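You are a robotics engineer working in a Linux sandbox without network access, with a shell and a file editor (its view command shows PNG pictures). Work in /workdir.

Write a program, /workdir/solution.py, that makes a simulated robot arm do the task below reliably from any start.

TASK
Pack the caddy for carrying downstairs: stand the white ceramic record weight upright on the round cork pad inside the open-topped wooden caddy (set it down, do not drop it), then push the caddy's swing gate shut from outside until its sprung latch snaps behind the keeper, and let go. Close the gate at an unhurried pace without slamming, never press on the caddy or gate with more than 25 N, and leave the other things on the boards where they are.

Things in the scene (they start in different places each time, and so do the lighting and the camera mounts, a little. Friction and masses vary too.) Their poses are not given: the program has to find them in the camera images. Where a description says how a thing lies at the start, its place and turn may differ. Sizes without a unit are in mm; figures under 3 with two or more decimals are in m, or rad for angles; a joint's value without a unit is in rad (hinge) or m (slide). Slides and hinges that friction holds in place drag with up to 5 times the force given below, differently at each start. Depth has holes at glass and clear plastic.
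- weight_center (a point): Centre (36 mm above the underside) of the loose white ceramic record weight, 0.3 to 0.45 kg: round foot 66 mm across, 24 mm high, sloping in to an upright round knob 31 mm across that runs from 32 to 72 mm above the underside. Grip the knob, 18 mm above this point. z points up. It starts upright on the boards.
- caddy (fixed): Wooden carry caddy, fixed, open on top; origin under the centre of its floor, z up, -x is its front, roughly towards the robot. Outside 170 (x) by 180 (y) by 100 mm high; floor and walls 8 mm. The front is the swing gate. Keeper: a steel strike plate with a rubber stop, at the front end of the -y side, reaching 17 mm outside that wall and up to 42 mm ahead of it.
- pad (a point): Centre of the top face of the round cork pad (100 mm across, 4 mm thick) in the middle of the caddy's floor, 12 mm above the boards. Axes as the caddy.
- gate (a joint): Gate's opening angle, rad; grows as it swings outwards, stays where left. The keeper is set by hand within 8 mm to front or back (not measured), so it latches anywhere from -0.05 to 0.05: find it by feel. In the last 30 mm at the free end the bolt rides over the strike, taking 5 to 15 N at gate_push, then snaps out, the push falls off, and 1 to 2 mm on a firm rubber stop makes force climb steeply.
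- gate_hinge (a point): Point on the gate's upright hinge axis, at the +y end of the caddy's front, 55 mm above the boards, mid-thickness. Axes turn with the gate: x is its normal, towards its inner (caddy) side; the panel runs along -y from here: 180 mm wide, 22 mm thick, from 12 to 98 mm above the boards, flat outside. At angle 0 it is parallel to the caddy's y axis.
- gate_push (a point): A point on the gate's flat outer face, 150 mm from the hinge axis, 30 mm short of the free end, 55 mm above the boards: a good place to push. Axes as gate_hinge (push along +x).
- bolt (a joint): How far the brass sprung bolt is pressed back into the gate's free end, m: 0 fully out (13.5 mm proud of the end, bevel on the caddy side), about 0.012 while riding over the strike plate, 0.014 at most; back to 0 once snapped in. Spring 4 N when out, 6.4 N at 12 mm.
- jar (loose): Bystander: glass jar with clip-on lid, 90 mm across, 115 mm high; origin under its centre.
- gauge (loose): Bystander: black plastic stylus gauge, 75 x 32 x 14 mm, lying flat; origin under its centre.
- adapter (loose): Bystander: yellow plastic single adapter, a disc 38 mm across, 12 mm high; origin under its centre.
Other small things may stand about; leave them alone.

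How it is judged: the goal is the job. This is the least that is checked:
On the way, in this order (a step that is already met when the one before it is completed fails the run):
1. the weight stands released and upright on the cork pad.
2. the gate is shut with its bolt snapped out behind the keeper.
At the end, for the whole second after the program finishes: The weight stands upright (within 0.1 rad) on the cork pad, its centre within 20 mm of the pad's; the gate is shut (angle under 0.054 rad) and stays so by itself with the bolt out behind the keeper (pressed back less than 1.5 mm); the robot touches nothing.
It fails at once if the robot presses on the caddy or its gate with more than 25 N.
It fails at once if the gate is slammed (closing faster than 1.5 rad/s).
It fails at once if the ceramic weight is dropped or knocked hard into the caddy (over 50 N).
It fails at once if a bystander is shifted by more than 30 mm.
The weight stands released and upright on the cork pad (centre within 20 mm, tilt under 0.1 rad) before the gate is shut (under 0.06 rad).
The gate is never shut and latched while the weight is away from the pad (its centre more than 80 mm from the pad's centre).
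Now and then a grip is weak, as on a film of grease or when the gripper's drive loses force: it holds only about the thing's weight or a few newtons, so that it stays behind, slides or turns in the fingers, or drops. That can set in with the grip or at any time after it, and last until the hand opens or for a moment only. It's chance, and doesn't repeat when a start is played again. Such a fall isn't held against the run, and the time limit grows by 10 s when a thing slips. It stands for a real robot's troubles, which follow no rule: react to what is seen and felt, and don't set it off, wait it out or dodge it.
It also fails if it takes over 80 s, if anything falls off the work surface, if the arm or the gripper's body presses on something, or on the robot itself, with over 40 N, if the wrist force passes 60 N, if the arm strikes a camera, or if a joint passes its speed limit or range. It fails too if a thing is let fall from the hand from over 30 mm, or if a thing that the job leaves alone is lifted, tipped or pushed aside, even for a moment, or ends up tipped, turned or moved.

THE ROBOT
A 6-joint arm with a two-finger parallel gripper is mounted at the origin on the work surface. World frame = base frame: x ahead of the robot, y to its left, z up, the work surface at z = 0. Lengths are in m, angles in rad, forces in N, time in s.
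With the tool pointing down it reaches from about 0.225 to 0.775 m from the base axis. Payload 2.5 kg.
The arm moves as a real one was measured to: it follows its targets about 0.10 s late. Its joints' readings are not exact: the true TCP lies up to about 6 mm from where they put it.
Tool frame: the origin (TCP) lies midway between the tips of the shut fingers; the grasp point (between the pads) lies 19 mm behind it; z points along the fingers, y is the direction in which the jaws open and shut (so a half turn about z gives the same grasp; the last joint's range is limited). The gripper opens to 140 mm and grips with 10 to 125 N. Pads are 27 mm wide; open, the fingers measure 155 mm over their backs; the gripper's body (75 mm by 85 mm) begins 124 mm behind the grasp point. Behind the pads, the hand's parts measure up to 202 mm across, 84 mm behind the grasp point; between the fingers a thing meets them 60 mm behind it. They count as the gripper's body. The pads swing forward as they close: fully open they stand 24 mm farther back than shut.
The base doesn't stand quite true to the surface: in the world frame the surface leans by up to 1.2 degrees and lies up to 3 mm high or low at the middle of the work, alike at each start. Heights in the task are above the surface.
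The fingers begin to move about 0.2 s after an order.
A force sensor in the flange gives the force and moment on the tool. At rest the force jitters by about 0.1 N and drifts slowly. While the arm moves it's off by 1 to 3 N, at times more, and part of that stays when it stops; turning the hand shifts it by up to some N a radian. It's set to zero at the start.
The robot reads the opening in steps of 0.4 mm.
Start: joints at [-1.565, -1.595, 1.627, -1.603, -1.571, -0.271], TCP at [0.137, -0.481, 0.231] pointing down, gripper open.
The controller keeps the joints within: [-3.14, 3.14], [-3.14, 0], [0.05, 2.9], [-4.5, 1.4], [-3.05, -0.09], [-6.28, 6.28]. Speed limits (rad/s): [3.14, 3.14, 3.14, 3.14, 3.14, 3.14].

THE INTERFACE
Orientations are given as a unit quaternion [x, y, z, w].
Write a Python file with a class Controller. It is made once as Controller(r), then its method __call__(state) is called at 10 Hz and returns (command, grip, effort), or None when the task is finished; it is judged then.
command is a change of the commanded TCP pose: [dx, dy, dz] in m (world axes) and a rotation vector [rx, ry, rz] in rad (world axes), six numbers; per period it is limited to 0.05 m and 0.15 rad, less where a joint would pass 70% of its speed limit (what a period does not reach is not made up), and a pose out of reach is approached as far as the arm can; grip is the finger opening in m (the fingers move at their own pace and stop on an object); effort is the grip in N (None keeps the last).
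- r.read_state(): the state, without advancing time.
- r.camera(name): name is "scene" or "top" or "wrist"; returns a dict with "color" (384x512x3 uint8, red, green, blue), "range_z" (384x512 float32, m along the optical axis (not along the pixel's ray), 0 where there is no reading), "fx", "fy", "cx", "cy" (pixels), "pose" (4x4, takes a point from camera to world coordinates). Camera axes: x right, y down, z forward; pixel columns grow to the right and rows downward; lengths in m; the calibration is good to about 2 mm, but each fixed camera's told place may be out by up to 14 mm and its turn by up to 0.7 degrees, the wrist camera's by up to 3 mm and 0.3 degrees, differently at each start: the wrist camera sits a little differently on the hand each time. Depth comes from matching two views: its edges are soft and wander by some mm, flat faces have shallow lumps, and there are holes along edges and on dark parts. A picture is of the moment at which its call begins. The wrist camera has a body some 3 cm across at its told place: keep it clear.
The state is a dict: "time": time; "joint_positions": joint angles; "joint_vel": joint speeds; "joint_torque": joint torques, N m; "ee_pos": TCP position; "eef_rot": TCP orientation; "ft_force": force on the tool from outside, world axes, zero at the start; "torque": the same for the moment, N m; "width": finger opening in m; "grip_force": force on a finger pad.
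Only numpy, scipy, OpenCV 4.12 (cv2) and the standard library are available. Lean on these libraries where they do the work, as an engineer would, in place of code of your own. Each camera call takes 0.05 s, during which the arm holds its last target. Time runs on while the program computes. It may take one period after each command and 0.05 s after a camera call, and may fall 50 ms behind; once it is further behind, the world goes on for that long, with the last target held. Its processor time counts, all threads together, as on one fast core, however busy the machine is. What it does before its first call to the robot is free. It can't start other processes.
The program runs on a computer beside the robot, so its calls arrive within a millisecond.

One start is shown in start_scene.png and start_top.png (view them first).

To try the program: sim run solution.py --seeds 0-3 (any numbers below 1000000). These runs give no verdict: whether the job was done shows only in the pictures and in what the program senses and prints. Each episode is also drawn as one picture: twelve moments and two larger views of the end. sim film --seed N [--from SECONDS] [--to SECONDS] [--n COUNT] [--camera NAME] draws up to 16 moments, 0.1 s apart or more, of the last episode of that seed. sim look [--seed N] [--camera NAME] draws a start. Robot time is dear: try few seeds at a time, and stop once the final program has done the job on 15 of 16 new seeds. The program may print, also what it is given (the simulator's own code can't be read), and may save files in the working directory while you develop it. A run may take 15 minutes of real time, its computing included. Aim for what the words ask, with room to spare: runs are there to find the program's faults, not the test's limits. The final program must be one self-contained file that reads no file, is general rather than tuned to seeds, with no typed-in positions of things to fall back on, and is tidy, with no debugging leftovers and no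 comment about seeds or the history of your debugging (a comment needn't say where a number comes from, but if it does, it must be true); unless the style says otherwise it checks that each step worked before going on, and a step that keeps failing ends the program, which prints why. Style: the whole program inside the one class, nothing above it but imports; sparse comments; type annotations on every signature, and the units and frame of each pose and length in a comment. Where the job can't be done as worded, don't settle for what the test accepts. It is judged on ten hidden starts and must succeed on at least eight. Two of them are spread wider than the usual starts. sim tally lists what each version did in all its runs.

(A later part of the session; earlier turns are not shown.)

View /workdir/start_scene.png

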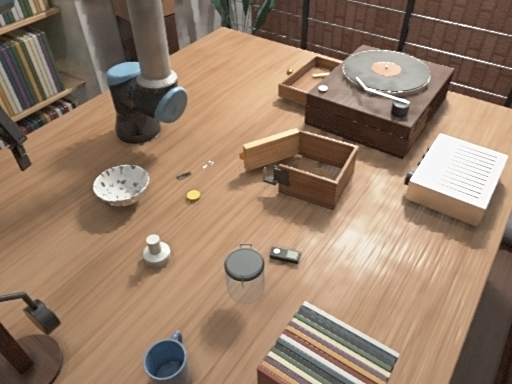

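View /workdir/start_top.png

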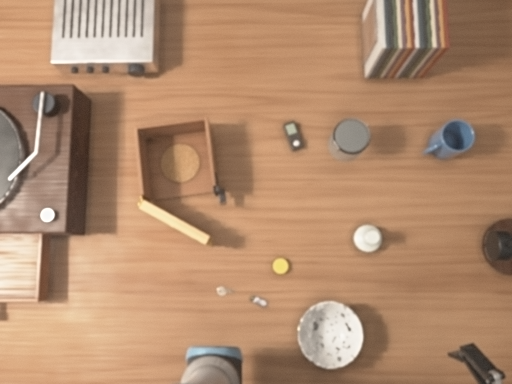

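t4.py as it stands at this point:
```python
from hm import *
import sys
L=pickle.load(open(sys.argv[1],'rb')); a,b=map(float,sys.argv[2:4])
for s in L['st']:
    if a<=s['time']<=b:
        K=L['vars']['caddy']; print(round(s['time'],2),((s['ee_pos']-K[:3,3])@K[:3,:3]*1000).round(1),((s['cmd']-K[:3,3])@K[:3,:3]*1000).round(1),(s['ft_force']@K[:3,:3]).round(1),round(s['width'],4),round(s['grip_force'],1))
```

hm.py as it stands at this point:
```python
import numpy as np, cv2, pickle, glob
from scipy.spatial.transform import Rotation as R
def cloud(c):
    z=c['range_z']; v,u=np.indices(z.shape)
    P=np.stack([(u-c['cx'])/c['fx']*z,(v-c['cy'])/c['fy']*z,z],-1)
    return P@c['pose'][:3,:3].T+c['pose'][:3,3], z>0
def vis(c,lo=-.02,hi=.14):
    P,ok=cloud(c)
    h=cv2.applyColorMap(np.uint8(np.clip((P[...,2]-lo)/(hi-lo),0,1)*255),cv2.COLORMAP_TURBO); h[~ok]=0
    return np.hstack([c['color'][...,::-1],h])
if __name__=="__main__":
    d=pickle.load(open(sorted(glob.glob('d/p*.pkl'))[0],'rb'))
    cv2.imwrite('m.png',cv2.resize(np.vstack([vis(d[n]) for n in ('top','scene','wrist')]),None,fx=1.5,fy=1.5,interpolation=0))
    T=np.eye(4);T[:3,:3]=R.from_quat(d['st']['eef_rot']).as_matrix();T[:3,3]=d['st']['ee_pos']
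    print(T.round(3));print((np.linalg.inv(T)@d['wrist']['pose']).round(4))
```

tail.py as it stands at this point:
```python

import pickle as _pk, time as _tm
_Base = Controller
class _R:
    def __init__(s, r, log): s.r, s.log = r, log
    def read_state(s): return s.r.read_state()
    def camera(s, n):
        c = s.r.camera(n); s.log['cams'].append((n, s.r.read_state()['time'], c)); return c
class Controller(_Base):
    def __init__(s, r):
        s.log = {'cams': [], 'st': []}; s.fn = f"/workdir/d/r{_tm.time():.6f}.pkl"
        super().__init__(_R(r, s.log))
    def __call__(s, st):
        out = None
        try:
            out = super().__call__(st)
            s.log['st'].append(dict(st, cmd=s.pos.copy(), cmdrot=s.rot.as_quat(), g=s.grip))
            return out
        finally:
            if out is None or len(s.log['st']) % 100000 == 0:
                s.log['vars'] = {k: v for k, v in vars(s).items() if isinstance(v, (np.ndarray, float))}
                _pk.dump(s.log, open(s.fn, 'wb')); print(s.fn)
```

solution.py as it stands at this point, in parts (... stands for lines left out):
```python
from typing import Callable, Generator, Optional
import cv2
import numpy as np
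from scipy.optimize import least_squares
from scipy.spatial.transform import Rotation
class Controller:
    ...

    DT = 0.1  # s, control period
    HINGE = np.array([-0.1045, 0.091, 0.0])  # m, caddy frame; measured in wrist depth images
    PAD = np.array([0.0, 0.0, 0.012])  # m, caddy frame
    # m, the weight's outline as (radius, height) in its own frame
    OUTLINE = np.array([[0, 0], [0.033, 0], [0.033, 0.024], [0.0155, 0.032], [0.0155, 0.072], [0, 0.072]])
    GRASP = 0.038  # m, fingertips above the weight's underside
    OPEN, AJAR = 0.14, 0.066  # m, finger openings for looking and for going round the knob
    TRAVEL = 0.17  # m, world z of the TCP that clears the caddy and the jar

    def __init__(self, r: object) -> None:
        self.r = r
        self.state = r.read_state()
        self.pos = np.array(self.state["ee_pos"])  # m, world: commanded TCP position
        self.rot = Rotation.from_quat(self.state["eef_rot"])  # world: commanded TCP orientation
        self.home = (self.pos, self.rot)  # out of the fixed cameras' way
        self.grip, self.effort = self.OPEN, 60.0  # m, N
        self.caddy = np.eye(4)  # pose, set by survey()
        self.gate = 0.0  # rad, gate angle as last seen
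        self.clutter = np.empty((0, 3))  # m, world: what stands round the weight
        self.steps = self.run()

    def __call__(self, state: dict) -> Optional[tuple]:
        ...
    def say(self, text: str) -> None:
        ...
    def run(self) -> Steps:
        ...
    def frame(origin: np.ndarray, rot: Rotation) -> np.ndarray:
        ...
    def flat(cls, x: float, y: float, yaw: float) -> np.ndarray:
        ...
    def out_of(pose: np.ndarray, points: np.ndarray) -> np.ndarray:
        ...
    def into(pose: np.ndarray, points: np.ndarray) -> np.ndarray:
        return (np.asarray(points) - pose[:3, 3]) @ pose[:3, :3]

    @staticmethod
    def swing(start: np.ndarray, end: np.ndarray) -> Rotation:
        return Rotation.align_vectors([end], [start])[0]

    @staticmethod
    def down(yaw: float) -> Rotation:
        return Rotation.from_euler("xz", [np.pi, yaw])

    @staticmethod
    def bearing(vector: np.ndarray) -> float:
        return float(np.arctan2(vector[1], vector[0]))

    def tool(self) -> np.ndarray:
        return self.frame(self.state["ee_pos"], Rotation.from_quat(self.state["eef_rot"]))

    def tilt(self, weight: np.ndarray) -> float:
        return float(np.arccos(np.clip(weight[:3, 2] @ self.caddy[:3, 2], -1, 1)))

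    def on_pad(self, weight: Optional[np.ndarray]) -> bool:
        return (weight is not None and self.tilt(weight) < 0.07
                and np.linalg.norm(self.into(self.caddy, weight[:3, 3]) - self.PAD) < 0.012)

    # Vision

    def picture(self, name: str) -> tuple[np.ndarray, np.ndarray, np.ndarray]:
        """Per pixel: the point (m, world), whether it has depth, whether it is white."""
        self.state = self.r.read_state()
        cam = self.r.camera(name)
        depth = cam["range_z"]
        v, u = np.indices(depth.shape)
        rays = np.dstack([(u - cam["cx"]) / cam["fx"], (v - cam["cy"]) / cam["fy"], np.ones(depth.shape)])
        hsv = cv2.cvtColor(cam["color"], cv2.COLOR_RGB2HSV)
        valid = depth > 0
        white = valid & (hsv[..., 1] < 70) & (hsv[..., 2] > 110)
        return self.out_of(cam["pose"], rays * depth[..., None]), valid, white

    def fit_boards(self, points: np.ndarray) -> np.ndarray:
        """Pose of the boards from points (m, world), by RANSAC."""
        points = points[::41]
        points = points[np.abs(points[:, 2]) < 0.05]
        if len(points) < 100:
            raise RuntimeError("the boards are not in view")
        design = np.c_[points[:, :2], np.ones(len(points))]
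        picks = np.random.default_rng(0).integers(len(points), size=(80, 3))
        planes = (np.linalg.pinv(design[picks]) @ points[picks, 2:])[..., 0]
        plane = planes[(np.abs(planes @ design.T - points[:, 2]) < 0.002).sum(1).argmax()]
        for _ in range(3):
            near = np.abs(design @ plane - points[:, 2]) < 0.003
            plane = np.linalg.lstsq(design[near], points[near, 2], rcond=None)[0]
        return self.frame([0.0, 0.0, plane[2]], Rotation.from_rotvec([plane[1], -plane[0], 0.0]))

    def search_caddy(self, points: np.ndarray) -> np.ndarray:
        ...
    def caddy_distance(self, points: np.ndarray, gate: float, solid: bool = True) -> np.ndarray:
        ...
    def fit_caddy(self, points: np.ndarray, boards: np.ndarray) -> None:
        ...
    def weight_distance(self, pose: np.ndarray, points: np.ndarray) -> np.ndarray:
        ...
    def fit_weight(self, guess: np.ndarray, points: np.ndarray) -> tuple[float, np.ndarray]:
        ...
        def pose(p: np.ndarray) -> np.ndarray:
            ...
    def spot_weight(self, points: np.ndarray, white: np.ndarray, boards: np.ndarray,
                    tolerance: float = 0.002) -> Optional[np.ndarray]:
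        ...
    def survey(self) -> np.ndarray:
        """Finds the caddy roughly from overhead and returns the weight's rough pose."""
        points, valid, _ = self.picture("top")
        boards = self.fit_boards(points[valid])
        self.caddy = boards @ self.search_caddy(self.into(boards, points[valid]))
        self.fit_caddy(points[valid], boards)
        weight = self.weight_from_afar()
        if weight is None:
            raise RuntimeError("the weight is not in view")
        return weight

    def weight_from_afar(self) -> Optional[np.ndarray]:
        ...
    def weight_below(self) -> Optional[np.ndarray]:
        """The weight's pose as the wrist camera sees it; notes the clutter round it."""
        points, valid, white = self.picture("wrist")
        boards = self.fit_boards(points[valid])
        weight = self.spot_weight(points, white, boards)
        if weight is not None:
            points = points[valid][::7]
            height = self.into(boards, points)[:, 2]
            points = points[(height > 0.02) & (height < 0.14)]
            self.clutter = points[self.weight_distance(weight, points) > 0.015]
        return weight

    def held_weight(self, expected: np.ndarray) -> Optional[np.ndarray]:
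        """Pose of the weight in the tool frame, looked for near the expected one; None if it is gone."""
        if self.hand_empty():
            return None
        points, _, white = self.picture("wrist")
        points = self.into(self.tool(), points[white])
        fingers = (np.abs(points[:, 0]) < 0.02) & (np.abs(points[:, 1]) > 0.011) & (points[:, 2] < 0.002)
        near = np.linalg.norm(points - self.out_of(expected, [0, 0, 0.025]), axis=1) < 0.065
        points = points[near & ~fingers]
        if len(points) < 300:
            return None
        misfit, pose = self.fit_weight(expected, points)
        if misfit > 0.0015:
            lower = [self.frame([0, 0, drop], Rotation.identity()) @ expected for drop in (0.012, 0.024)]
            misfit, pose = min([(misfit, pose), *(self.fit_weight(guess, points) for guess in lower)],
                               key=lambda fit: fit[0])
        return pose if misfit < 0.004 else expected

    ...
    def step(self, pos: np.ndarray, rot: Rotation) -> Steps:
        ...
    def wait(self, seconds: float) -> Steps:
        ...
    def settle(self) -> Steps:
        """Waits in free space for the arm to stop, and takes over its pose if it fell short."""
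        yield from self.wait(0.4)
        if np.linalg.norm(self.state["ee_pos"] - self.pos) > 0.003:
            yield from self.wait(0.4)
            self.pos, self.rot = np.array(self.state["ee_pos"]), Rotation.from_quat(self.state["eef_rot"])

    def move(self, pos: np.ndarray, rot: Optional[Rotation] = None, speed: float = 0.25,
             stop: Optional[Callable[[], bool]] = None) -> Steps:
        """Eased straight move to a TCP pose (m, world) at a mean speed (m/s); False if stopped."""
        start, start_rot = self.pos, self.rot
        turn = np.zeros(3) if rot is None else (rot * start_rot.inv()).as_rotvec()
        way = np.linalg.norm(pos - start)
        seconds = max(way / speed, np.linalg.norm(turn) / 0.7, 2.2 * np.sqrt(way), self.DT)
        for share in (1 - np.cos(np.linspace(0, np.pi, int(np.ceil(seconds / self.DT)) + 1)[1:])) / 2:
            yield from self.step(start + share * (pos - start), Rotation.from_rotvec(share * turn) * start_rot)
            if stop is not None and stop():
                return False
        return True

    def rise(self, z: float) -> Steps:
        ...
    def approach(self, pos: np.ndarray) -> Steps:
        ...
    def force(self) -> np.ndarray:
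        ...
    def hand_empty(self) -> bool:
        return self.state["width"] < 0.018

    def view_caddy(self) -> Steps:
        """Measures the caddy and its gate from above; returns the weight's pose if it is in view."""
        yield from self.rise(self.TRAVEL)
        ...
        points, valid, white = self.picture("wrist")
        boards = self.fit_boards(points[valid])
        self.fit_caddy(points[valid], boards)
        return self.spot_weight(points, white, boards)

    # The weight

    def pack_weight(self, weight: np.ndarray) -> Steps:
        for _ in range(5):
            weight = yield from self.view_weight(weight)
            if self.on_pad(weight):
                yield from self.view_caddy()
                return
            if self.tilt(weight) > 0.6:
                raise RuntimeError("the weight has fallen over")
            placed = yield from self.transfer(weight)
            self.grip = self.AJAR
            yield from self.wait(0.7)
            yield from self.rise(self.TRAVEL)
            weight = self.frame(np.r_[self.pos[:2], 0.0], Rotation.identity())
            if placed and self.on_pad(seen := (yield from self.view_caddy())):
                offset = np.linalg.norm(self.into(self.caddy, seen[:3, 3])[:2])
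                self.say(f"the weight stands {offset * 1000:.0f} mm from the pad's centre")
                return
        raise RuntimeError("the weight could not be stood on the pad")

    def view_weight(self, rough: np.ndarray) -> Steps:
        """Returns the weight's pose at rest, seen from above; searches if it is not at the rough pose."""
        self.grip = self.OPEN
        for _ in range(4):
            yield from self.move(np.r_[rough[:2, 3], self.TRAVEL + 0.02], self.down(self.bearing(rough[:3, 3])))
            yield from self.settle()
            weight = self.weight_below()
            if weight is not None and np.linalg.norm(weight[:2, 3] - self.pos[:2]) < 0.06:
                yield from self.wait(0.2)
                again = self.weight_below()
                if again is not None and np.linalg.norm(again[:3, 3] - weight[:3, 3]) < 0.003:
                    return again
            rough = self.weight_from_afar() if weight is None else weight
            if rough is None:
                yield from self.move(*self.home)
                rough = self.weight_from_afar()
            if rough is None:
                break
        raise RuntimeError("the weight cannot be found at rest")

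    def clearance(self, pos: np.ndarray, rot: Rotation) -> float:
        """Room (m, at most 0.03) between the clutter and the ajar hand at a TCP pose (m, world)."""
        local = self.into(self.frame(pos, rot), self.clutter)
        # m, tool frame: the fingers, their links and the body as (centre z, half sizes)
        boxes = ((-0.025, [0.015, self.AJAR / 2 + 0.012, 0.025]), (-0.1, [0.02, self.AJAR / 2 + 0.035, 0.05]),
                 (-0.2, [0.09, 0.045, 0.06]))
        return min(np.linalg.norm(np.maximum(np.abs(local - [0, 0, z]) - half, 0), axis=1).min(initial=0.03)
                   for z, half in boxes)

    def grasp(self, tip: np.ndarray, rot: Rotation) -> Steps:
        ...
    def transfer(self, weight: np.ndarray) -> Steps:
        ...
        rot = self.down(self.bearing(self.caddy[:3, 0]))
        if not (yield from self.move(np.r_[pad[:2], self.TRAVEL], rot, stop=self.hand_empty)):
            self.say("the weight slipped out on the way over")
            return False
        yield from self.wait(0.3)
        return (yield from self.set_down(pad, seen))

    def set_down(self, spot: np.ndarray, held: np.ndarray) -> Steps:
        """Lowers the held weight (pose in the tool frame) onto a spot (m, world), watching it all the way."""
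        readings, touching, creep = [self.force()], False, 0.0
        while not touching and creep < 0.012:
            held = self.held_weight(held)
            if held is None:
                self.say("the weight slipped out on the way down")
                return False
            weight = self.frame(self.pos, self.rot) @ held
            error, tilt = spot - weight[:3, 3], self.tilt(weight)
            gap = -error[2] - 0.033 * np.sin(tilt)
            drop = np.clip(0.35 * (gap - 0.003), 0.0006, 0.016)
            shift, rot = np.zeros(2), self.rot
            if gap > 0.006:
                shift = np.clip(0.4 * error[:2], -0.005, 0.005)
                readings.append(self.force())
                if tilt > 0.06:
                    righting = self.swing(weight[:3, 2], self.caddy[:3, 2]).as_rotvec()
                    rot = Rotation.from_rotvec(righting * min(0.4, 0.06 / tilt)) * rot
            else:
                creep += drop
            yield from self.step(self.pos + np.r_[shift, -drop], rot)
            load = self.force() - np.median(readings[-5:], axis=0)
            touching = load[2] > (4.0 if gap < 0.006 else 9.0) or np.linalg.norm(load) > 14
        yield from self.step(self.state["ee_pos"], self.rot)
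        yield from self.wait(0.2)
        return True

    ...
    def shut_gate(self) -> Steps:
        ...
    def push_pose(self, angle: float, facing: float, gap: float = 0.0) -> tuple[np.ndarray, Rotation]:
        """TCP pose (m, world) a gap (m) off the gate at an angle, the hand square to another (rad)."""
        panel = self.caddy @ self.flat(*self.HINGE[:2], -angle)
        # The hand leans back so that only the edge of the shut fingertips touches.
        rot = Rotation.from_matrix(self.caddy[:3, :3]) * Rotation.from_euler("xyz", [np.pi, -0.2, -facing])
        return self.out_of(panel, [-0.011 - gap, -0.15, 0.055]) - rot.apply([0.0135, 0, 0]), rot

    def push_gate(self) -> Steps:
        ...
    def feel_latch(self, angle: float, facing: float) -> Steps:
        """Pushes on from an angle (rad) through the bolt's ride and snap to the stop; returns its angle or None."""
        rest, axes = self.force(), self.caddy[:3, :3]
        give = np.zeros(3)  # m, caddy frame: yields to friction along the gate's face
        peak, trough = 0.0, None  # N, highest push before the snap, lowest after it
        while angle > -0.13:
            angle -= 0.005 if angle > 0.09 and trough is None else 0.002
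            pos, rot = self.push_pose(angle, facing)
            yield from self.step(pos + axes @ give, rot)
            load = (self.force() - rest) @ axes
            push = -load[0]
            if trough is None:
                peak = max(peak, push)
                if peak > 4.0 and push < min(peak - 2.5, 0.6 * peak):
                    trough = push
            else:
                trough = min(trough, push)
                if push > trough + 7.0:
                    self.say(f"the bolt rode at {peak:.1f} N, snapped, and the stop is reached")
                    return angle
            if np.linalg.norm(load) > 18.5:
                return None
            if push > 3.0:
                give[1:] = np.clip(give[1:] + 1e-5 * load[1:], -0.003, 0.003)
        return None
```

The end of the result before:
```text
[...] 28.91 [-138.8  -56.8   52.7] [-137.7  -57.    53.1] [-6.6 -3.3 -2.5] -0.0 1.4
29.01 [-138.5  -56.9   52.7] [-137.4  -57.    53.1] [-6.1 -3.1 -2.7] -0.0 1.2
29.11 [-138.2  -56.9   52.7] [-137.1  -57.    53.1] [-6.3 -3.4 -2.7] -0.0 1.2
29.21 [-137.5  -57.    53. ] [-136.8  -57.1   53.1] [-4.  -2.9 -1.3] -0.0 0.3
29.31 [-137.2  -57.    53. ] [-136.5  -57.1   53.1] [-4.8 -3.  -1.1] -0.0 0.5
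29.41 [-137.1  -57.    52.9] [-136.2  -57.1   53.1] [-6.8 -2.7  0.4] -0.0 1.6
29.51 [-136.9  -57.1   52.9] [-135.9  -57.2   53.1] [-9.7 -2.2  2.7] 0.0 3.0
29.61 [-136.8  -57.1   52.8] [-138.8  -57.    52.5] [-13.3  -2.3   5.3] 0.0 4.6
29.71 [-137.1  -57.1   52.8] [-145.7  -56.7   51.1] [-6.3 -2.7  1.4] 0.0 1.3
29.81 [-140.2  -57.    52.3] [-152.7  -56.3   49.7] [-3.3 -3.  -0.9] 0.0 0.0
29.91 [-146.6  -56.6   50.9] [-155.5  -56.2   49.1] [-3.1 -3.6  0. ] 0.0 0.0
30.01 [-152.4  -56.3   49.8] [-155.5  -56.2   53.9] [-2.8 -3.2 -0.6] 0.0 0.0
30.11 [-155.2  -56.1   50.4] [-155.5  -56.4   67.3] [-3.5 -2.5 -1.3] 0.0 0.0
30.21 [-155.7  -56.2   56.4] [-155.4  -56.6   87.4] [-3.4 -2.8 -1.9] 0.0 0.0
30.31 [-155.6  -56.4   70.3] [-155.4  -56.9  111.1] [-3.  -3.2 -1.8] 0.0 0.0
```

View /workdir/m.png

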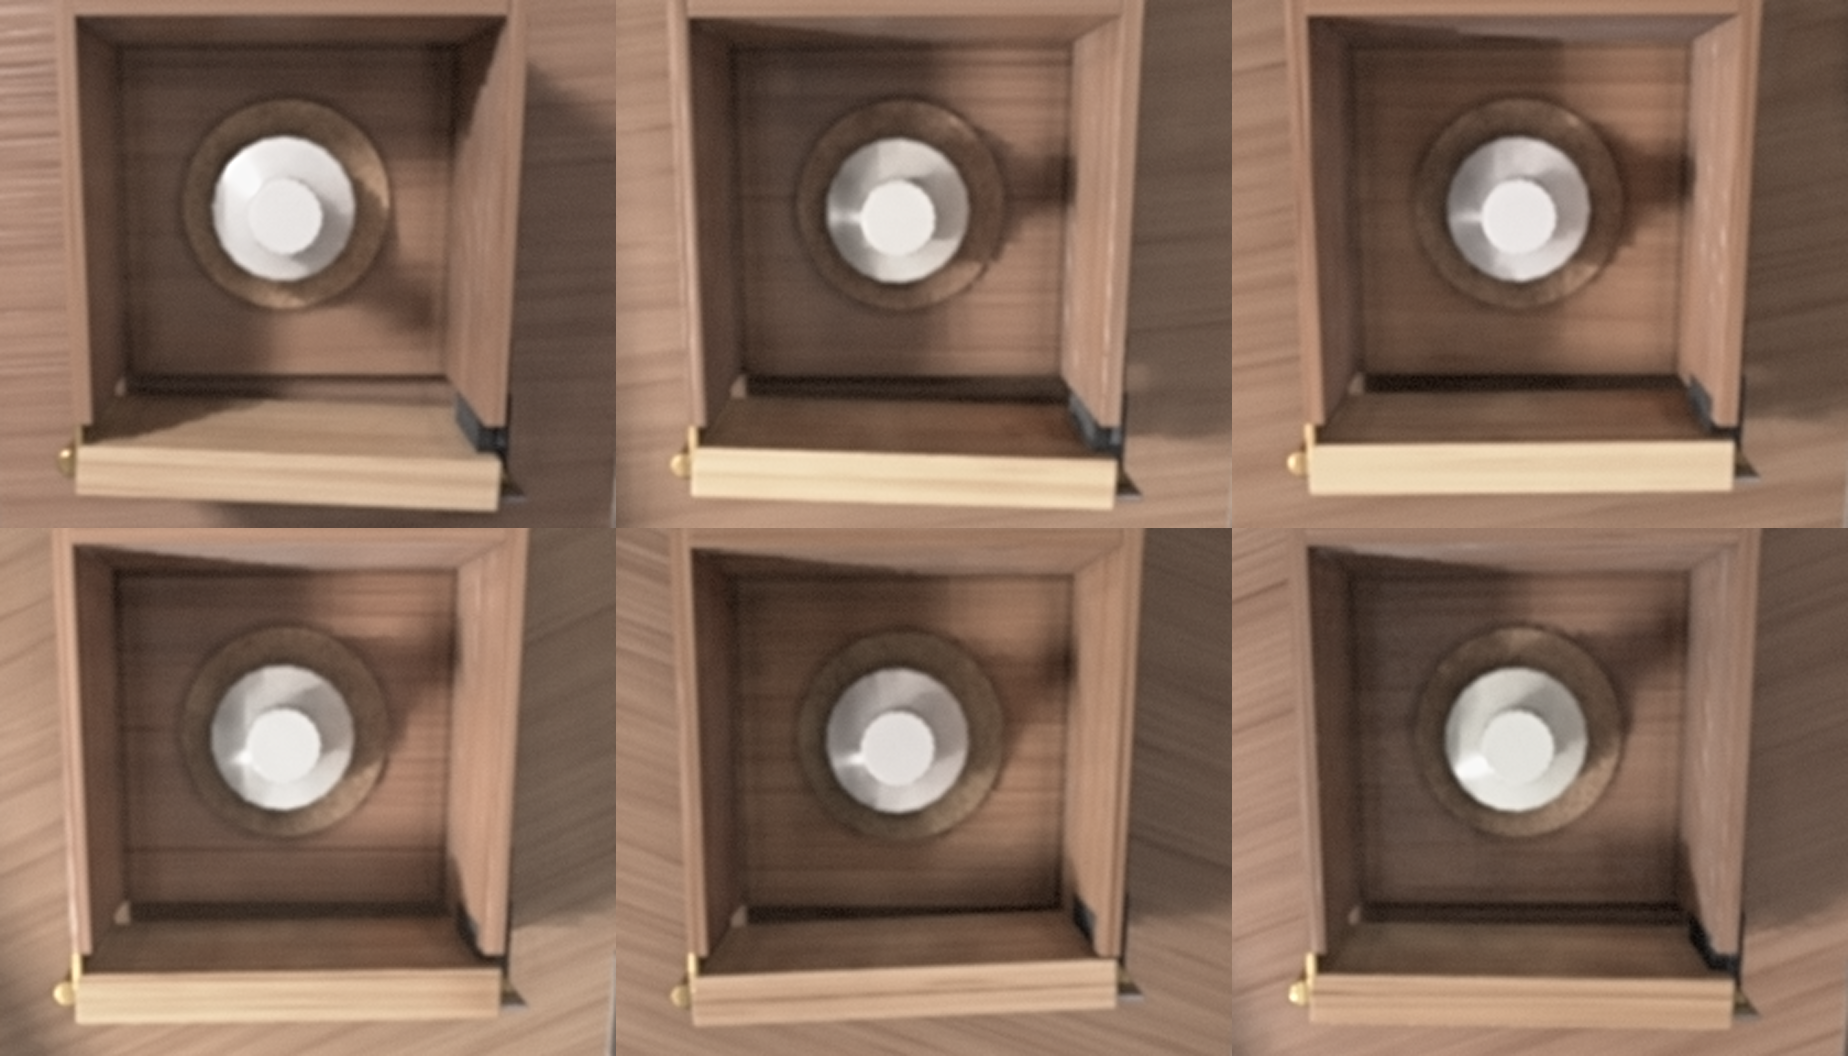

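```bash
cd /workdir; python3 - <<'E'
s=open('solution.py').read()
a=s.index("        peak, trough = 0.0, None")
s=s[:a]+'''        pushes, ridden, snapped = [0.0] * 3, 0.0, False  # N along the caddy's x; rad travelled under load
        while angle > -0.13:
            stride = 0.005 if angle > 0.09 and not snapped else 0.002
            angle -= stride
            pos, rot = self.push_pose(angle, facing)
            yield from self.step(pos + axes @ give, rot)
            load = (self.force() - rest) @ axes
            push, recent = -load[0], pushes[-3:]
            if snapped and push > 7.0 and push > min(recent) + 5.0:
                self.say(f"the bolt rode at {max(pushes):.1f} N and snapped; the gate is at its stop")
                return angle
            if np.linalg.norm(load) > 18.5:
                return None
            snapped = snapped or (ridden > 0.04 and push < min(max(recent) - 2.5, 0.65 * max(recent)))
            pushes.append(push)
            if push > 3.0:
                ridden += stride
                give[1:] = np.clip(give[1:] + 1e-5 * load[1:], -0.003, 0.003)
        return None
'''
s=s.replace("(hsv[..., 2] > 110)","(hsv[..., 2] > 95)")
open('solution.py','w').write(s)
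E
cat > inj.py <<'E'

_B2 = Controller
class Controller(_B2):
    n = 0; used = False
    def __call__(s, st):
        out = super().__call__(st)
        if out is None: return None
        p = s.into(s.caddy, st['ee_pos'])
        holding = s.grip == 0 and st['grip_force'] > 30 and st['width'] > .02
        if not s.used and holding and (COND):
            s.used = True; s.n = N; print('INJECT', st['time'], p.round(3))
        if s.n > 0:
            s.n -= 1; return out[0], W, out[2]
        return out
E
mk(){ (cat solution.py tail.py; sed "s/COND/$2/; s/= N;/= $3;/; s/, W,/, $4,/" inj.py) > $1; }
mv d/r*.pkl d/old
mk devA.py "p[2]>.15 and p[1]>-.27" 3 0.04; mk devB.py "p[2]>.15 and p[1]>-.17" 3 0.04; mk devC.py "p[2]>.15 and p[1]>-.08" 3 0.04; mk devD.py "True" 10 0.036
sim run devA.py --seeds 1; sim run devB.py --seeds 3; sim run devC.py --seeds 5; sim run devD.py --seeds 4
```

```text
seed 1: ran (17.93 s, 1.13 s of it while the program computed)
  peaks (forces smoothed over 0.04 s; joint_speed as a share of its limit): {'wrist_N': 10.91, 'joint_speed': 0.31}
  printed:
    INJECT 12.725 [-0.29  -0.256  0.167]
     13.3 s  the weight slipped out on the way over
     16.4 s  giving up: the weight has fallen over
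    /workdir/d/r1799215223.781727.pkl
seed 1 drawn, picture: /workdir/pics/film_20_1.png
1 run
seed 3: ran (28.12 s, 1.22 s of it while the program computed)
  peaks (forces smoothed over 0.04 s; joint_speed as a share of its limit): {'wrist_N': 12.1, 'joint_speed': 0.3}
  printed:
     10.8 s  the weight is sliding in the fingers: putting it back
    INJECT 22.7 [-0.138 -0.164  0.17 ]
     23.3 s  the weight slipped out on the way over
     26.5 s  giving up: the weight has fallen over
    /workdir/d/r1799215254.867029.pkl
seed 3 drawn, picture: /workdir/pics/film_21_3.png
1 run
seed 5: ran (29.94 s, 0.69 s of it while the program computed)
  peaks (forces smoothed over 0.04 s; joint_speed as a share of its limit): {'wrist_N': 8.78, 'joint_speed': 0.39}
  printed:
    INJECT 11.9083 [-0.045 -0.077  0.172]
     12.6 s  the weight slipped out on the way down
     26.0 s  the bolt rode at 9.2 N and snapped; the gate is at its stop
     28.5 s  the gate is latched at 0.049 rad
     28.5 s  done
    /workdir/d/r1799215316.796345.pkl
seed 5 drawn, picture: /workdir/pics/film_22_5.png
1 run
seed 4: ran (44.03 s, 0.83 s of it while the program computed)
  peaks (forces smoothed over 0.04 s; joint_speed as a share of its limit): {'wrist_N': 10.34, 'joint_speed': 0.4}
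  printed:
    INJECT 8.5083 [-0.105 -0.234  0.039]
      9.8 s  the weight is sliding in the fingers: putting it back
     24.9 s  the weight stands 2 mm from the pad's centre
     40.1 s  the bolt rode at 9.3 N and snapped; the gate is at its stop
     42.6 s  the gate is latched at -0.002 rad
     42.6 s  done
    /workdir/d/r1799215357.575836.pkl
seed 4 drawn, picture: /workdir/pics/film_23_4.png
1 run
```

```bash
cd /workdir; python3 t4.py d/r1799215254.867029.pkl 8.5 13.5; python3 -c "
from hm import *
v=[]
for f,i in zip(sorted(glob.glob('d/r*.pkl')),(-1,-1,-1)):
  L=pickle.load(open(f,'rb')); v.append(vis(L['cams'][i][2]))
cv2.imwrite('m.png',np.vstack(v))"; sim film --seed 1 --from 12.6 --to 14.2 --n 16
```

View /workdir/m.png

```text
8.5 [-307.9 -361.3   79.6] [-307.9 -361.1   63.9] [-0.5  0.   0.3] 0.0662 0.0
8.6 [-307.9 -361.2   71.5] [-307.9 -361.    55.7] [-0.4  0.4  0.4] 0.0662 0.0
8.7 [-307.9 -361.1   63. ] [-307.8 -360.9   48.5] [-0.6  0.3  0.1] 0.0662 0.0
8.8 [-307.9 -361.    55.1] [-307.8 -360.8   43. ] [-1.   0.2  0.1] 0.0662 0.0
8.9 [-307.9 -360.9   48.1] [-307.8 -360.8   39.4] [-0.5 -0.1 -0.4] 0.0662 0.0
9.0 [-307.9 -360.8   42.8] [-307.8 -360.8   38.2] [-0.  -0.2 -0.3] 0.0662 0.0
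9.1 [-307.9 -360.8   39.6] [-307.8 -360.8   38.2] [-0.3  0.4 -0.3] 0.0662 0.0
9.2 [-307.9 -360.7   38.4] [-307.8 -360.8   38.2] [-0.8 -0.  -0.3] 0.0662 0.0
9.3 [-307.8 -360.8   38.2] [-307.8 -360.8   38.2] [-1.   0.2  0.3] 0.0662 0.0
9.4 [-307.8 -360.8   38.2] [-307.8 -360.8   38.2] [-0.9 -0.   0.1] 0.0435 0.0
9.5 [-307.6 -361.1   38.6] [-307.8 -360.8   38.2] [-1.5  0.4  4.8] 0.028 58.8
9.6 [-307.6 -361.1   38.5] [-307.8 -360.8   38.2] [-1.5  0.4  6.2] 0.028 58.8
9.7 [-307.6 -361.1   38.5] [-307.8 -360.8   38.2] [-1.4  0.   5.1] 0.028 59.1
9.8 [-307.7 -360.9   38.3] [-307.8 -360.8   38.2] [-0.4 -0.4  0.7] 0.0302 13.2
9.9 [-307.7 -360.9   38.3] [-307.8 -360.8   38.2] [-0.5 -0.2  1.1] 0.0302 12.3
10.0 [-307.7 -360.9   38.3] [-307.8 -360.8   38.2] [-0.6 -0.3  0.8] 0.0302 12.3
10.1 [-307.7 -360.9   38.3] [-307.8 -360.8   38.2] [-0.2 -0.1  1. ] 0.0302 12.3
10.2 [-307.7 -360.9   38.3] [-307.8 -360.8   38.2] [-0.6 -0.4  1.1] 0.0302 12.3
10.3 [-307.7 -360.9   38.3] [-307.8 -360.8   41.9] [-0.5 -0.3  1. ] 0.0302 12.3
10.4 [-307.9 -360.7   39.1] [-307.8 -360.9   49.4] [-0.8  0.4 -2.1] 0.0302 11.8
10.5 [-308.  -360.7   43.2] [-307.8 -360.9   53.2] [-1.3  0.1 -1.2] 0.0302 8.9
10.6 [-307.8 -360.9   49.3] [-307.8 -360.9   53.2] [-0.7 -0.  -1.3] 0.0302 8.0
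10.7 [-307.7 -361.    52.6] [-307.8 -360.9   53.2] [-0.4 -0.1 -1.7] 0.0299 12.0
10.8 [-307.8 -360.9   53.1] [-307.8 -360.9   52.6] [-0.4 -0.2 -1.9] 0.0299 12.0
11.0 [-307.8 -361.    53.1] [-307.8 -360.9   52. ] [-0.5  0.2  0.5] 0.0299 12.2
11.15 [-307.7 -361.    52.6] [-307.8 -360.9   51.4] [-0.4 -0.2  0.7] 0.0299 12.4
11.3 [-307.7 -361.    52. ] [-307.8 -360.9   50.8] [-0.7 -0.1  0.5] 0.0299 12.6
11.45 [-307.7 -361.    51.3] [-307.8 -360.9   50.2] [-0.9  0.4  0.9] 0.0299 12.8
11.6 [-307.7 -361.    50.8] [-307.8 -360.9   49.6] [-0.8 -0.1  0.9] 0.0299 13.0
11.75 [-307.7 -361.    50.2] [-307.8 -360.9   49. ] [-0.9  0.1  0.9] 0.0299 13.2
11.9 [-307.7 -361.    49.6] [-307.8 -360.9   48.4] [-0.7  0.1  1.1] 0.0299 13.4
12.05 [-307.7 -361.    49. ] [-307.8 -360.9   47.8] [-0.8  0.1  1.1] 0.0299 13.6
12.2 [-307.7 -361.    48.4] [-307.8 -360.9   47.2] [-0.9  0.1  1.1] 0.0299 12.3
12.35 [-307.7 -361.    47.8] [-307.8 -360.9   46.6] [-0.5  0.3  1.2] 0.0299 12.3
12.5 [-307.7 -361.    47.2] [-307.8 -360.9   46. ] [-0.7  0.1  1.4] 0.0299 12.3
12.65 [-307.7 -361.    46.6] [-307.8 -360.9   45.4] [-0.6  0.1  1.2] 0.0299 12.3
12.8 [-307.7 -360.9   46. ] [-307.8 -360.8   44.8] [-0.8  0.1  1.4] 0.0299 12.3
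12.95 [-307.7 -360.9   45.4] [-307.8 -360.8   44.2] [-0.5  0.4  1.1] 0.0299 12.3
13.1 [-307.7 -360.9   44.8] [-307.8 -360.8   43.6] [-0.8  0.3  1.3] 0.0299 12.3
13.25 [-307.7 -360.9   44.2] [-307.8 -360.8   43. ] [-0.7  0.1  1.3] 0.0299 12.3
13.4 [-307.7 -360.9   43.6] [-307.8 -360.8   42.4] [-0.7  0.2  1.4] 0.0299 12.3
picture: /workdir/pics/part_0_1.png
```

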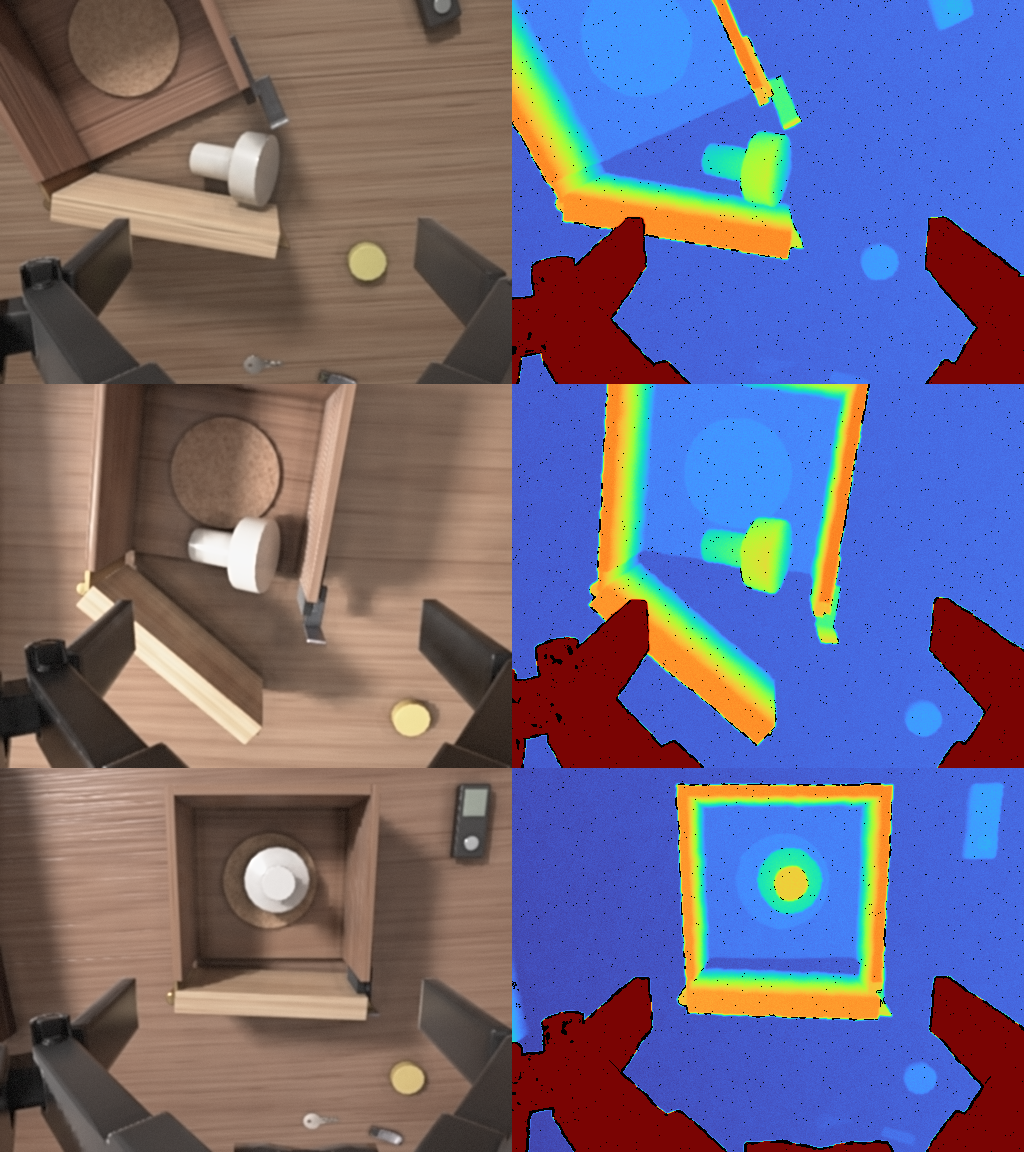

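```bash
cd /workdir; cp solution.py v2.py; cat > edit.py <<'E'
s=open('solution.py').read()
def rep(a,b):
    global s
    assert s.count(a)==1,a
    s=s.replace(a,b)
def between(a,b,new):
    global s
    i=s.index(a); j=s.index(b,i); s=s[:i]+new+s[j:]
rep("0.14, 0.066","0.14, 0.054")
rep('''        self.clutter = np.empty((0, 3))  # m, world: what stands round the weight
''','''        self.scenery = np.empty((0, 3))  # m, caddy frame: everything on the boards but the weight
        self.clutter = np.empty((0, 3))  # m, world: the surroundings of the weight as last seen
''')
rep('''    def down(yaw: float) -> Rotation:
        return Rotation.from_euler("xz", [np.pi, yaw])
''','''    def down(yaw: float, pitch: float = 0.0) -> Rotation:
        """Tool pointing down, its x towards the yaw and the hand leaning that way by the pitch (rad)."""
        return Rotation.from_euler("xyz", [np.pi, pitch, yaw])
''')
rep('''Rotation.from_euler("xyz", [np.pi, -0.2, -facing])''','self.down(-facing, -0.2)')
between('    def picture','    def fit_boards','''    def picture(self, name: str) -> tuple[np.ndarray, np.ndarray, np.ndarray]:
        """Per pixel: the point (m, world), whether it has depth, whether it is white."""
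        self.state = self.r.read_state()
        cam = self.r.camera(name)
        pose, valid = cam["pose"], cam["range_z"] > 0
        v, u = np.indices(valid.shape)
        rays = np.dstack([(u - cam["cx"]) / cam["fx"], (v - cam["cy"]) / cam["fy"], np.ones(valid.shape)])
        # Holes may be the glass jar: they are put at the height of its lid.
        depth = np.where(valid, cam["range_z"], (0.115 - pose[2, 3]) / np.minimum(rays @ pose[2, :3], -0.01))
        hsv = cv2.cvtColor(cam["color"], cv2.COLOR_RGB2HSV)
        white = valid & (hsv[..., 1] < 70) & (hsv[..., 2] > 95)
        return self.out_of(pose, rays * depth[..., None]), valid, white

    def surfaces(self, points: np.ndarray, weight: np.ndarray) -> np.ndarray:
        """A picture's points (m, world), thinned, without stray edge pixels, the hand and the weight."""
        spread = cv2.morphologyEx(np.float32(points[..., 2]), cv2.MORPH_GRADIENT, np.ones((3, 3)))
        points = points[spread < 0.03][::7]
        local = self.into(self.tool(), points)
        points = points[(local[:, 2] > 0.02) | (np.linalg.norm(local[:, :2], axis=1) > 0.2)]
        near = np.linalg.norm(points - weight[:3, 3], axis=1) < 0.1
        return np.r_[points[~near], points[near][self.weight_distance(weight, points[near]) > 0.015]]

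''')
rep('''            raise RuntimeError("the weight is not in view")
''','''            raise RuntimeError("the weight is not in view")
        points = self.surfaces(points, weight)
        self.scenery = self.into(self.caddy, points[self.into(boards, points)[:, 2] > 0.01])
''')
between('''        boards = self.fit_boards(points[valid])
        weight = self.spot_weight(points, white, boards)
        if weight is not None:''','    def held_weight','''        weight = self.spot_weight(points, white, self.fit_boards(points[valid]))
        if weight is not None:
            scenery = self.out_of(self.caddy, self.scenery)
            far = np.linalg.norm((scenery - weight[:3, 3])[:, :2], axis=1) > 0.12
            self.clutter = np.r_[self.surfaces(points, weight), scenery[far]]
        return weight

''')
rep("np.linalg.norm(turn) / 0.7","np.linalg.norm(turn) / 0.85")
rep('''        if np.linalg.norm(self.state["ee_pos"] - self.pos) > 0.003:
''','''        turn = Rotation.from_quat(self.state["eef_rot"]) * self.rot.inv()
        if np.linalg.norm(self.state["ee_pos"] - self.pos) > 0.003 or turn.magnitude() > 0.02:
''')
rep('''        return self.state["width"] < 0.018
''','''        return self.state["width"] < 0.018

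    def grip_weak(self) -> bool:
        return self.hand_empty() or self.state["grip_force"] < 0.5 * self.effort
''')
between("    def pack_weight","    def view_weight",'''    def pack_weight(self, rough: np.ndarray) -> Steps:
        start = None  # m, world: where the weight first stood, known to be clear
        for _ in range(6):
            weight = yield from self.view_weight(rough)
            start = weight[:3, 3] if start is None else start
            if self.on_pad(weight):
                placed = True
            elif self.tilt(weight) < 0.8:
                placed = yield from self.transfer(weight)
            else:
                self.say("the weight lies on its side: standing it up")
                yield from self.stand_up(weight, start)
                placed = False
            self.grip = self.AJAR
            yield from self.wait(0.7)
            yield from self.rise(self.TRAVEL)
            rough = self.flat(*self.pos[:2], 0.0)
            if placed:
                weight = yield from self.view_caddy()
                if self.on_pad(weight):
                    offset = np.linalg.norm(self.into(self.caddy, weight[:3, 3])[:2])
                    self.say(f"the weight stands {offset * 1000:.0f} mm from the pad's centre")
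                    return
        raise RuntimeError("the weight could not be stood on the pad")

''')
between("    def clearance","    def set_down",'''    def clearance(self, pos: np.ndarray, rot: Rotation, clutter: np.ndarray) -> float:
        """Room (m, at most 0.03) between clutter and the ajar hand at a TCP pose (all m, world)."""
        local = self.into(self.frame(pos, rot), clutter)
        # m, tool frame, as (centre z, half sizes): fingers, their links, body with camera, wrist
        boxes = ((-0.025, [0.014, self.AJAR / 2 + 0.01, 0.025]), (-0.1, [0.018, self.AJAR / 2 + 0.032, 0.05]),
                 (-0.17, [0.04, 0.045, 0.03]), (-0.22, [0.09, 0.045, 0.03]), (-0.33, [0.065, 0.18, 0.08]))
        return min(np.linalg.norm(np.maximum(np.abs(local - [0, 0, z]) - half, 0), axis=1).min(initial=0.03)
                   for z, half in boxes)

    def grasp(self, tip: np.ndarray, rot: Rotation) -> Steps:
        """Shuts the fingers on the knob at a TCP pose (m, world); False unless they hold it firmly."""
        room = self.clearance(tip, rot, self.clutter)
        if room < 0.002:
            raise RuntimeError("there is no room for the fingers round the knob")
        self.grip = self.AJAR
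        ready = tip - rot.apply([0, 0, 0.06])
        if room < 0.025 or (rot * self.rot.inv()).magnitude() > 0.1:
            yield from self.move(tip - rot.apply([0, 0, 0.14]), rot)
            yield from self.settle()
        yield from self.move(ready, rot)
        yield from self.wait(0.2)
        if not (yield from self.approach(tip)):
            return False
        self.grip = 0.0
        yield from self.wait(1.0)
        if self.grip_weak() or self.state["width"] > 0.04:
            self.say("no firm grip on the knob")
            return False
        return True

    def lift(self, weight: np.ndarray) -> Steps:
        """Lifts the gripped weight; returns its pose in the tool frame, or None if it slipped."""
        held = np.linalg.inv(self.tool()) @ weight
        for z in (self.pos[2] + 0.015, self.TRAVEL):
            yield from self.move(np.r_[self.pos[:2], z], stop=self.grip_weak)
            yield from self.wait(0.2)
            seen = self.held_weight(held)
            if seen is None:
                self.say("the weight slipped out on the way up")
                return None
            slide = np.linalg.norm(self.out_of(seen - held, [0, 0, 0.056])[[0, 2]])
            if self.grip_weak() or slide > 0.006:
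                self.say("the grip is giving way: putting the weight back")
                yield from self.set_down(np.r_[weight[:2, 3], self.bottom(weight)], seen)
                return None
        return seen

    def transfer(self, weight: np.ndarray) -> Steps:
        """Takes the standing weight to the pad; False if it was lost or put back on the way."""
        tip = self.out_of(weight, [0, 0, self.GRASP])
        lean = self.swing([0, 0, 1], weight[:3, 2])
        turns = np.linspace(-np.pi / 2, np.pi / 2, 13)
        rots = [lean * self.down(self.bearing(tip) + turn) for turn in turns]
        scores = [self.clearance(tip, rot, self.clutter) - 0.002 * abs(turn) for rot, turn in zip(rots, turns)]
        if not (yield from self.grasp(tip, rots[np.argmax(scores)])):
            return False
        held = yield from self.lift(weight)
        if held is None:
            return False
        pad = self.out_of(self.caddy, self.PAD)
        rot = self.down(self.bearing(self.caddy[:3, 0]))
        if not (yield from self.move(np.r_[pad[:2], self.TRAVEL], rot, stop=self.hand_empty)):
            self.say("the weight slipped out on the way over")
            return False
        yield from self.wait(0.3)
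        return (yield from self.set_down(pad, held))

    def stand_up(self, weight: np.ndarray, spot: np.ndarray) -> Steps:
        """Grips the lying weight leaning over its knob, leans the other way and sets it on a spot (m, world)."""
        axis, knob = weight[:3, 2], self.out_of(weight, [0, 0, 0.056])
        side = 1.0 if axis[:2] @ knob[:2] > 0 else -1.0  # +1: the tool's x points to the knob's end
        yaw = self.bearing(side * axis)
        grips = []
        for pitch in (0.0, 0.2, 0.4, 0.6):
            for roll in (0.0, -0.2, 0.2):
                rot = Rotation.from_rotvec(roll * axis) * self.down(yaw, side * pitch)
                tip = knob + rot.apply([0, 0, 0.007])
                if 0.3 < np.linalg.norm((tip - rot.apply([0, 0, self.WRIST]))[:2]) < 0.74:
                    room = min(self.clearance(tip, rot, self.clutter), 0.006)
                    grips.append((room + 0.003 * (pitch - abs(roll)), tip, rot))
        if not grips or not (yield from self.grasp(*max(grips, key=lambda grip: grip[0])[1:])):
            return
        held = yield from self.lift(weight)
        if held is None:
            return
        # What the hand's lean cannot make up is left to the weight, which rights itself from 0.95 rad.
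        pitch = -side * min(np.arccos(-held[2, 2]), 1.2)
        scenery, stands = self.out_of(self.caddy, self.scenery), []
        for turn in np.linspace(-2.2, 2.2, 23):
            rot = self.down(self.bearing(spot) + turn, pitch)
            tip = spot + [0, 0, 0.055]
            wrist = (tip - rot.apply([0, 0, self.WRIST]))[:2]
            # Pointing away from the base would swing the arm's wrist down onto the boards.
            if 0.32 < np.linalg.norm(wrist) < 0.72 and (tip[:2] - wrist) @ wrist < 0.01:
                stands.append((self.clearance(tip, rot, scenery) - 0.002 * abs(turn), self.bearing(spot) + turn))
        room, final_yaw = max(stands, default=(0.0, 0.0))
        if room < 0.005:
            yield from self.set_down(np.r_[weight[:2, 3], self.bottom(weight)], held)
            raise RuntimeError("there is no room to stand the weight up")
        above = np.r_[spot[:2], self.TRAVEL + 0.02]
        for pos, rot in (((self.pos + above) / 2, self.down((yaw + final_yaw) / 2)),
                         (above, self.down(final_yaw)), (above, self.down(final_yaw, pitch))):
            if not (yield from self.move(pos, rot, stop=self.hand_empty)):
                return
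        yield from self.settle()
        yield from self.set_down(spot, held)

''')
rep('''            error, tilt = spot - weight[:3, 3], self.tilt(weight)
            gap = -error[2] - 0.033 * np.sin(tilt)
''','''            gap, tilt = self.bottom(weight) - spot[2], self.tilt(weight)
''')
rep("np.clip(0.4 * error[:2], -0.005, 0.005)","np.clip(0.4 * (spot - weight[:3, 3])[:2], -0.005, 0.005)")
rep("if tilt > 0.06:","if 0.06 < tilt < 0.8 and rot.apply([0, 0, 1])[2] < -0.9:")
rep('''            else:
                creep += drop
''','''            elif gap < 0.002:
                creep += drop  # a weak grip slides on without the load showing
''')
rep("creep < 0.012","creep < 0.006")
rep('''    def on_pad(''','''    def bottom(self, weight: np.ndarray) -> float:
        """World z (m) of the weight's lowest point."""
        return float(weight[2, 3] + (self.OUTLINE @ [-np.hypot(*weight[:2, 2]), weight[2, 2]]).min())

    def on_pad(''')
rep('''    TRAVEL = ''','''    WRIST = 0.344  # m, from the TCP back to the arm's wrist centre
    TRAVEL = ''')
open('solution.py','w').write(s)
E
python3 edit.py
mk(){ (cat solution.py tail.py; sed "s/COND/$2/; s/= N;/= $3;/; s/, W,/, $4,/" inj.py) > $1; }
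mv d/r*.pkl d/old
mk devA.py "p[2]>.15 and p[1]>-.27" 3 0.04; mk devB.py "p[2]>.15 and p[1]>-.17" 3 0.04
sim run devA.py --seeds 1; sim run devB.py --seeds 3
```

```text
seed 1: stopped at 66.33 s: the program stopped with an error, or used up its computing time (66.33 s, 1.88 s of it while the program computed)
  peaks (forces smoothed over 0.04 s; joint_speed as a share of its limit): {'wrist_N': 10.93, 'joint_speed': 0.46}
  printed:
    Traceback (most recent call last):
      File "/workdir/devA.py", line 638, in __call__
        out = super().__call__(st)
      File "/workdir/devA.py", line 632, in __call__
        _pk.dump(s.log, open(s.fn, 'wb')); print(s.fn)
        ~~~~~~~~^^^^^^^^^^^^^^^^^^^^^^^^^
    OSError: [Errno 27] File too large
    INJECT 12.2667 [-0.291 -0.256  0.167]
     12.9 s  the weight slipped out on the way over
     16.4 s  the weight lies on its side: standing it up
     49.6 s  the weight stands 4 mm from the pad's centre
     63.8 s  the bolt rode at 9.5 N and snapped; the gate is at its stop
     66.3 s  the gate is latched at 0.020 rad
     66.3 s  done
seed 1 drawn, picture: /workdir/pics/film_24_1.png
1 run
seed 3: ran (17.87 s, 1.18 s of it while the program computed)
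  peaks (forces smoothed over 0.04 s; joint_speed as a share of its limit): {'wrist_N': 9.97, 'joint_speed': 0.3}
  printed:
    INJECT 12.4333 [-0.138 -0.164  0.17 ]
     13.0 s  the weight slipped out on the way over
     16.4 s  the weight lies on its side: standing it up
     16.4 s  giving up: there is no room for the fingers round the knob
    /workdir/d/r1799215736.861459.pkl
seed 3 drawn, picture: /workdir/pics/film_25_3.png
1 run
```

View /workdir/pics/film_24_1.png

```bash
cd /workdir; sed -i "s/s.log\['cams'\].append((n, s.r.read_state()\['time'\], c)); return c/st = s.r.read_state(); (st['grip_force'] < 5) and s.log['cams'].append((n, st['time'], c)); return c/" tail.py; ls -la d/*.pkl | tail -3; cat > t6.py <<'E'
from hm import *
import sys
from solution import Controller as C
L=pickle.load(open(sys.argv[1],'rb'))
class F:
    def camera(s,n): return L['cams'][-1][2]
    def read_state(s): return L['st'][-1]
o=C(F()); vars(o).update(L['vars']); w=o.weight_below(); print(o.into(o.caddy,w[:3,3]),w[:3,2])
axis,knob=w[:3,2],o.out_of(w,[0,0,.056]); side=1.0 if axis[:2]@knob[:2]>0 else -1.0; yaw=o.bearing(side*axis)
for pitch in (0,.2,.4,.6):
  for roll in (0,-.2,.2):
    rot=R.from_rotvec(roll*axis)*o.down(yaw,side*pitch); tip=knob+rot.apply([0,0,.007])
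    print(pitch,roll,round(o.clearance(tip,rot,o.clutter),4),np.linalg.norm((tip-rot.apply([0,0,.344]))[:2]).round(3),o.into(o.caddy,tip).round(3))
cv2.imwrite('m.png',vis(L['cams'][-1][2]))
E
python3 t6.py d/r1799215736.861459.pkl
```

View /workdir/m.png

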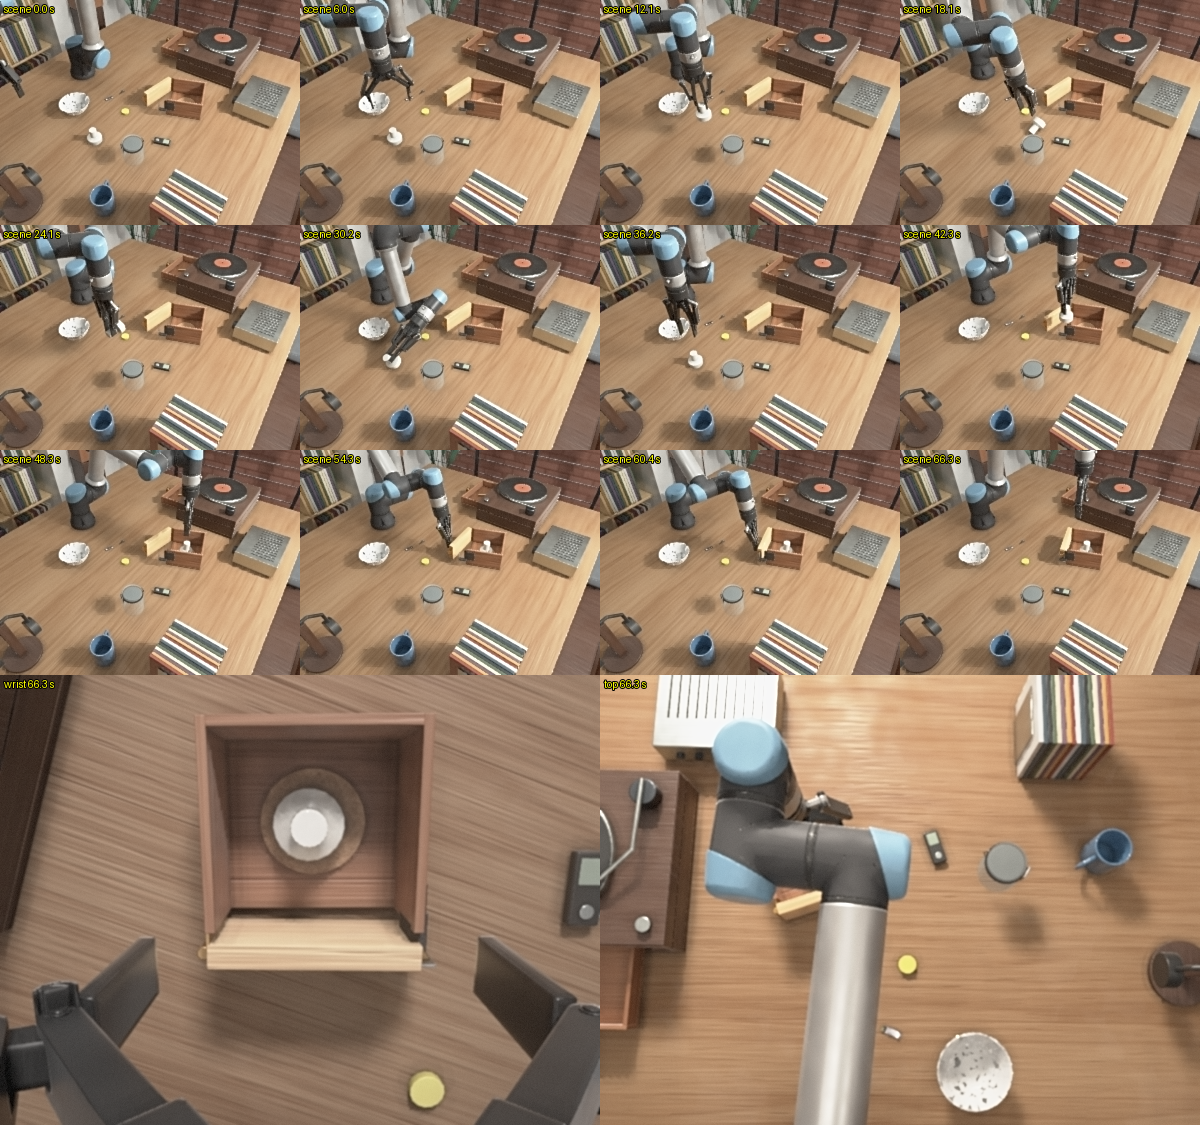

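```text
-rw-r--r-- 1 agent agent  4130543 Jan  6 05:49 d/p1799214552.33.pkl
-rw-r--r-- 1 agent agent 67108864 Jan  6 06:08 d/r1799215620.958222.pkl
-rw-r--r-- 1 agent agent 14624983 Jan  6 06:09 d/r1799215736.861459.pkl
[-0.11604386 -0.01543572  0.03751737] [ 0.27248341  0.89836238 -0.34452552]
0 0 0.0 0.584 [-0.105  0.036  0.012]
0 -0.2 0.0 0.529 [-0.104  0.036  0.012]
0 0.2 0.0 0.639 [-0.107  0.037  0.012]
0.2 0 0.0 0.619 [-0.106  0.035  0.012]
0.2 -0.2 0.0 0.564 [-0.104  0.035  0.012]
0.2 0.2 0.0 0.674 [-0.107  0.035  0.012]
0.4 0 0.0 0.658 [-0.106  0.034  0.012]
0.4 -0.2 0.0 0.606 [-0.105  0.033  0.012]
0.4 0.2 0.0 0.709 [-0.107  0.034  0.012]
0.6 0 0.0 0.696 [-0.106  0.032  0.013]
0.6 -0.2 0.0 0.649 [-0.105  0.032  0.013]
0.6 0.2 0.0 0.744 [-0.108  0.033  0.013]
```

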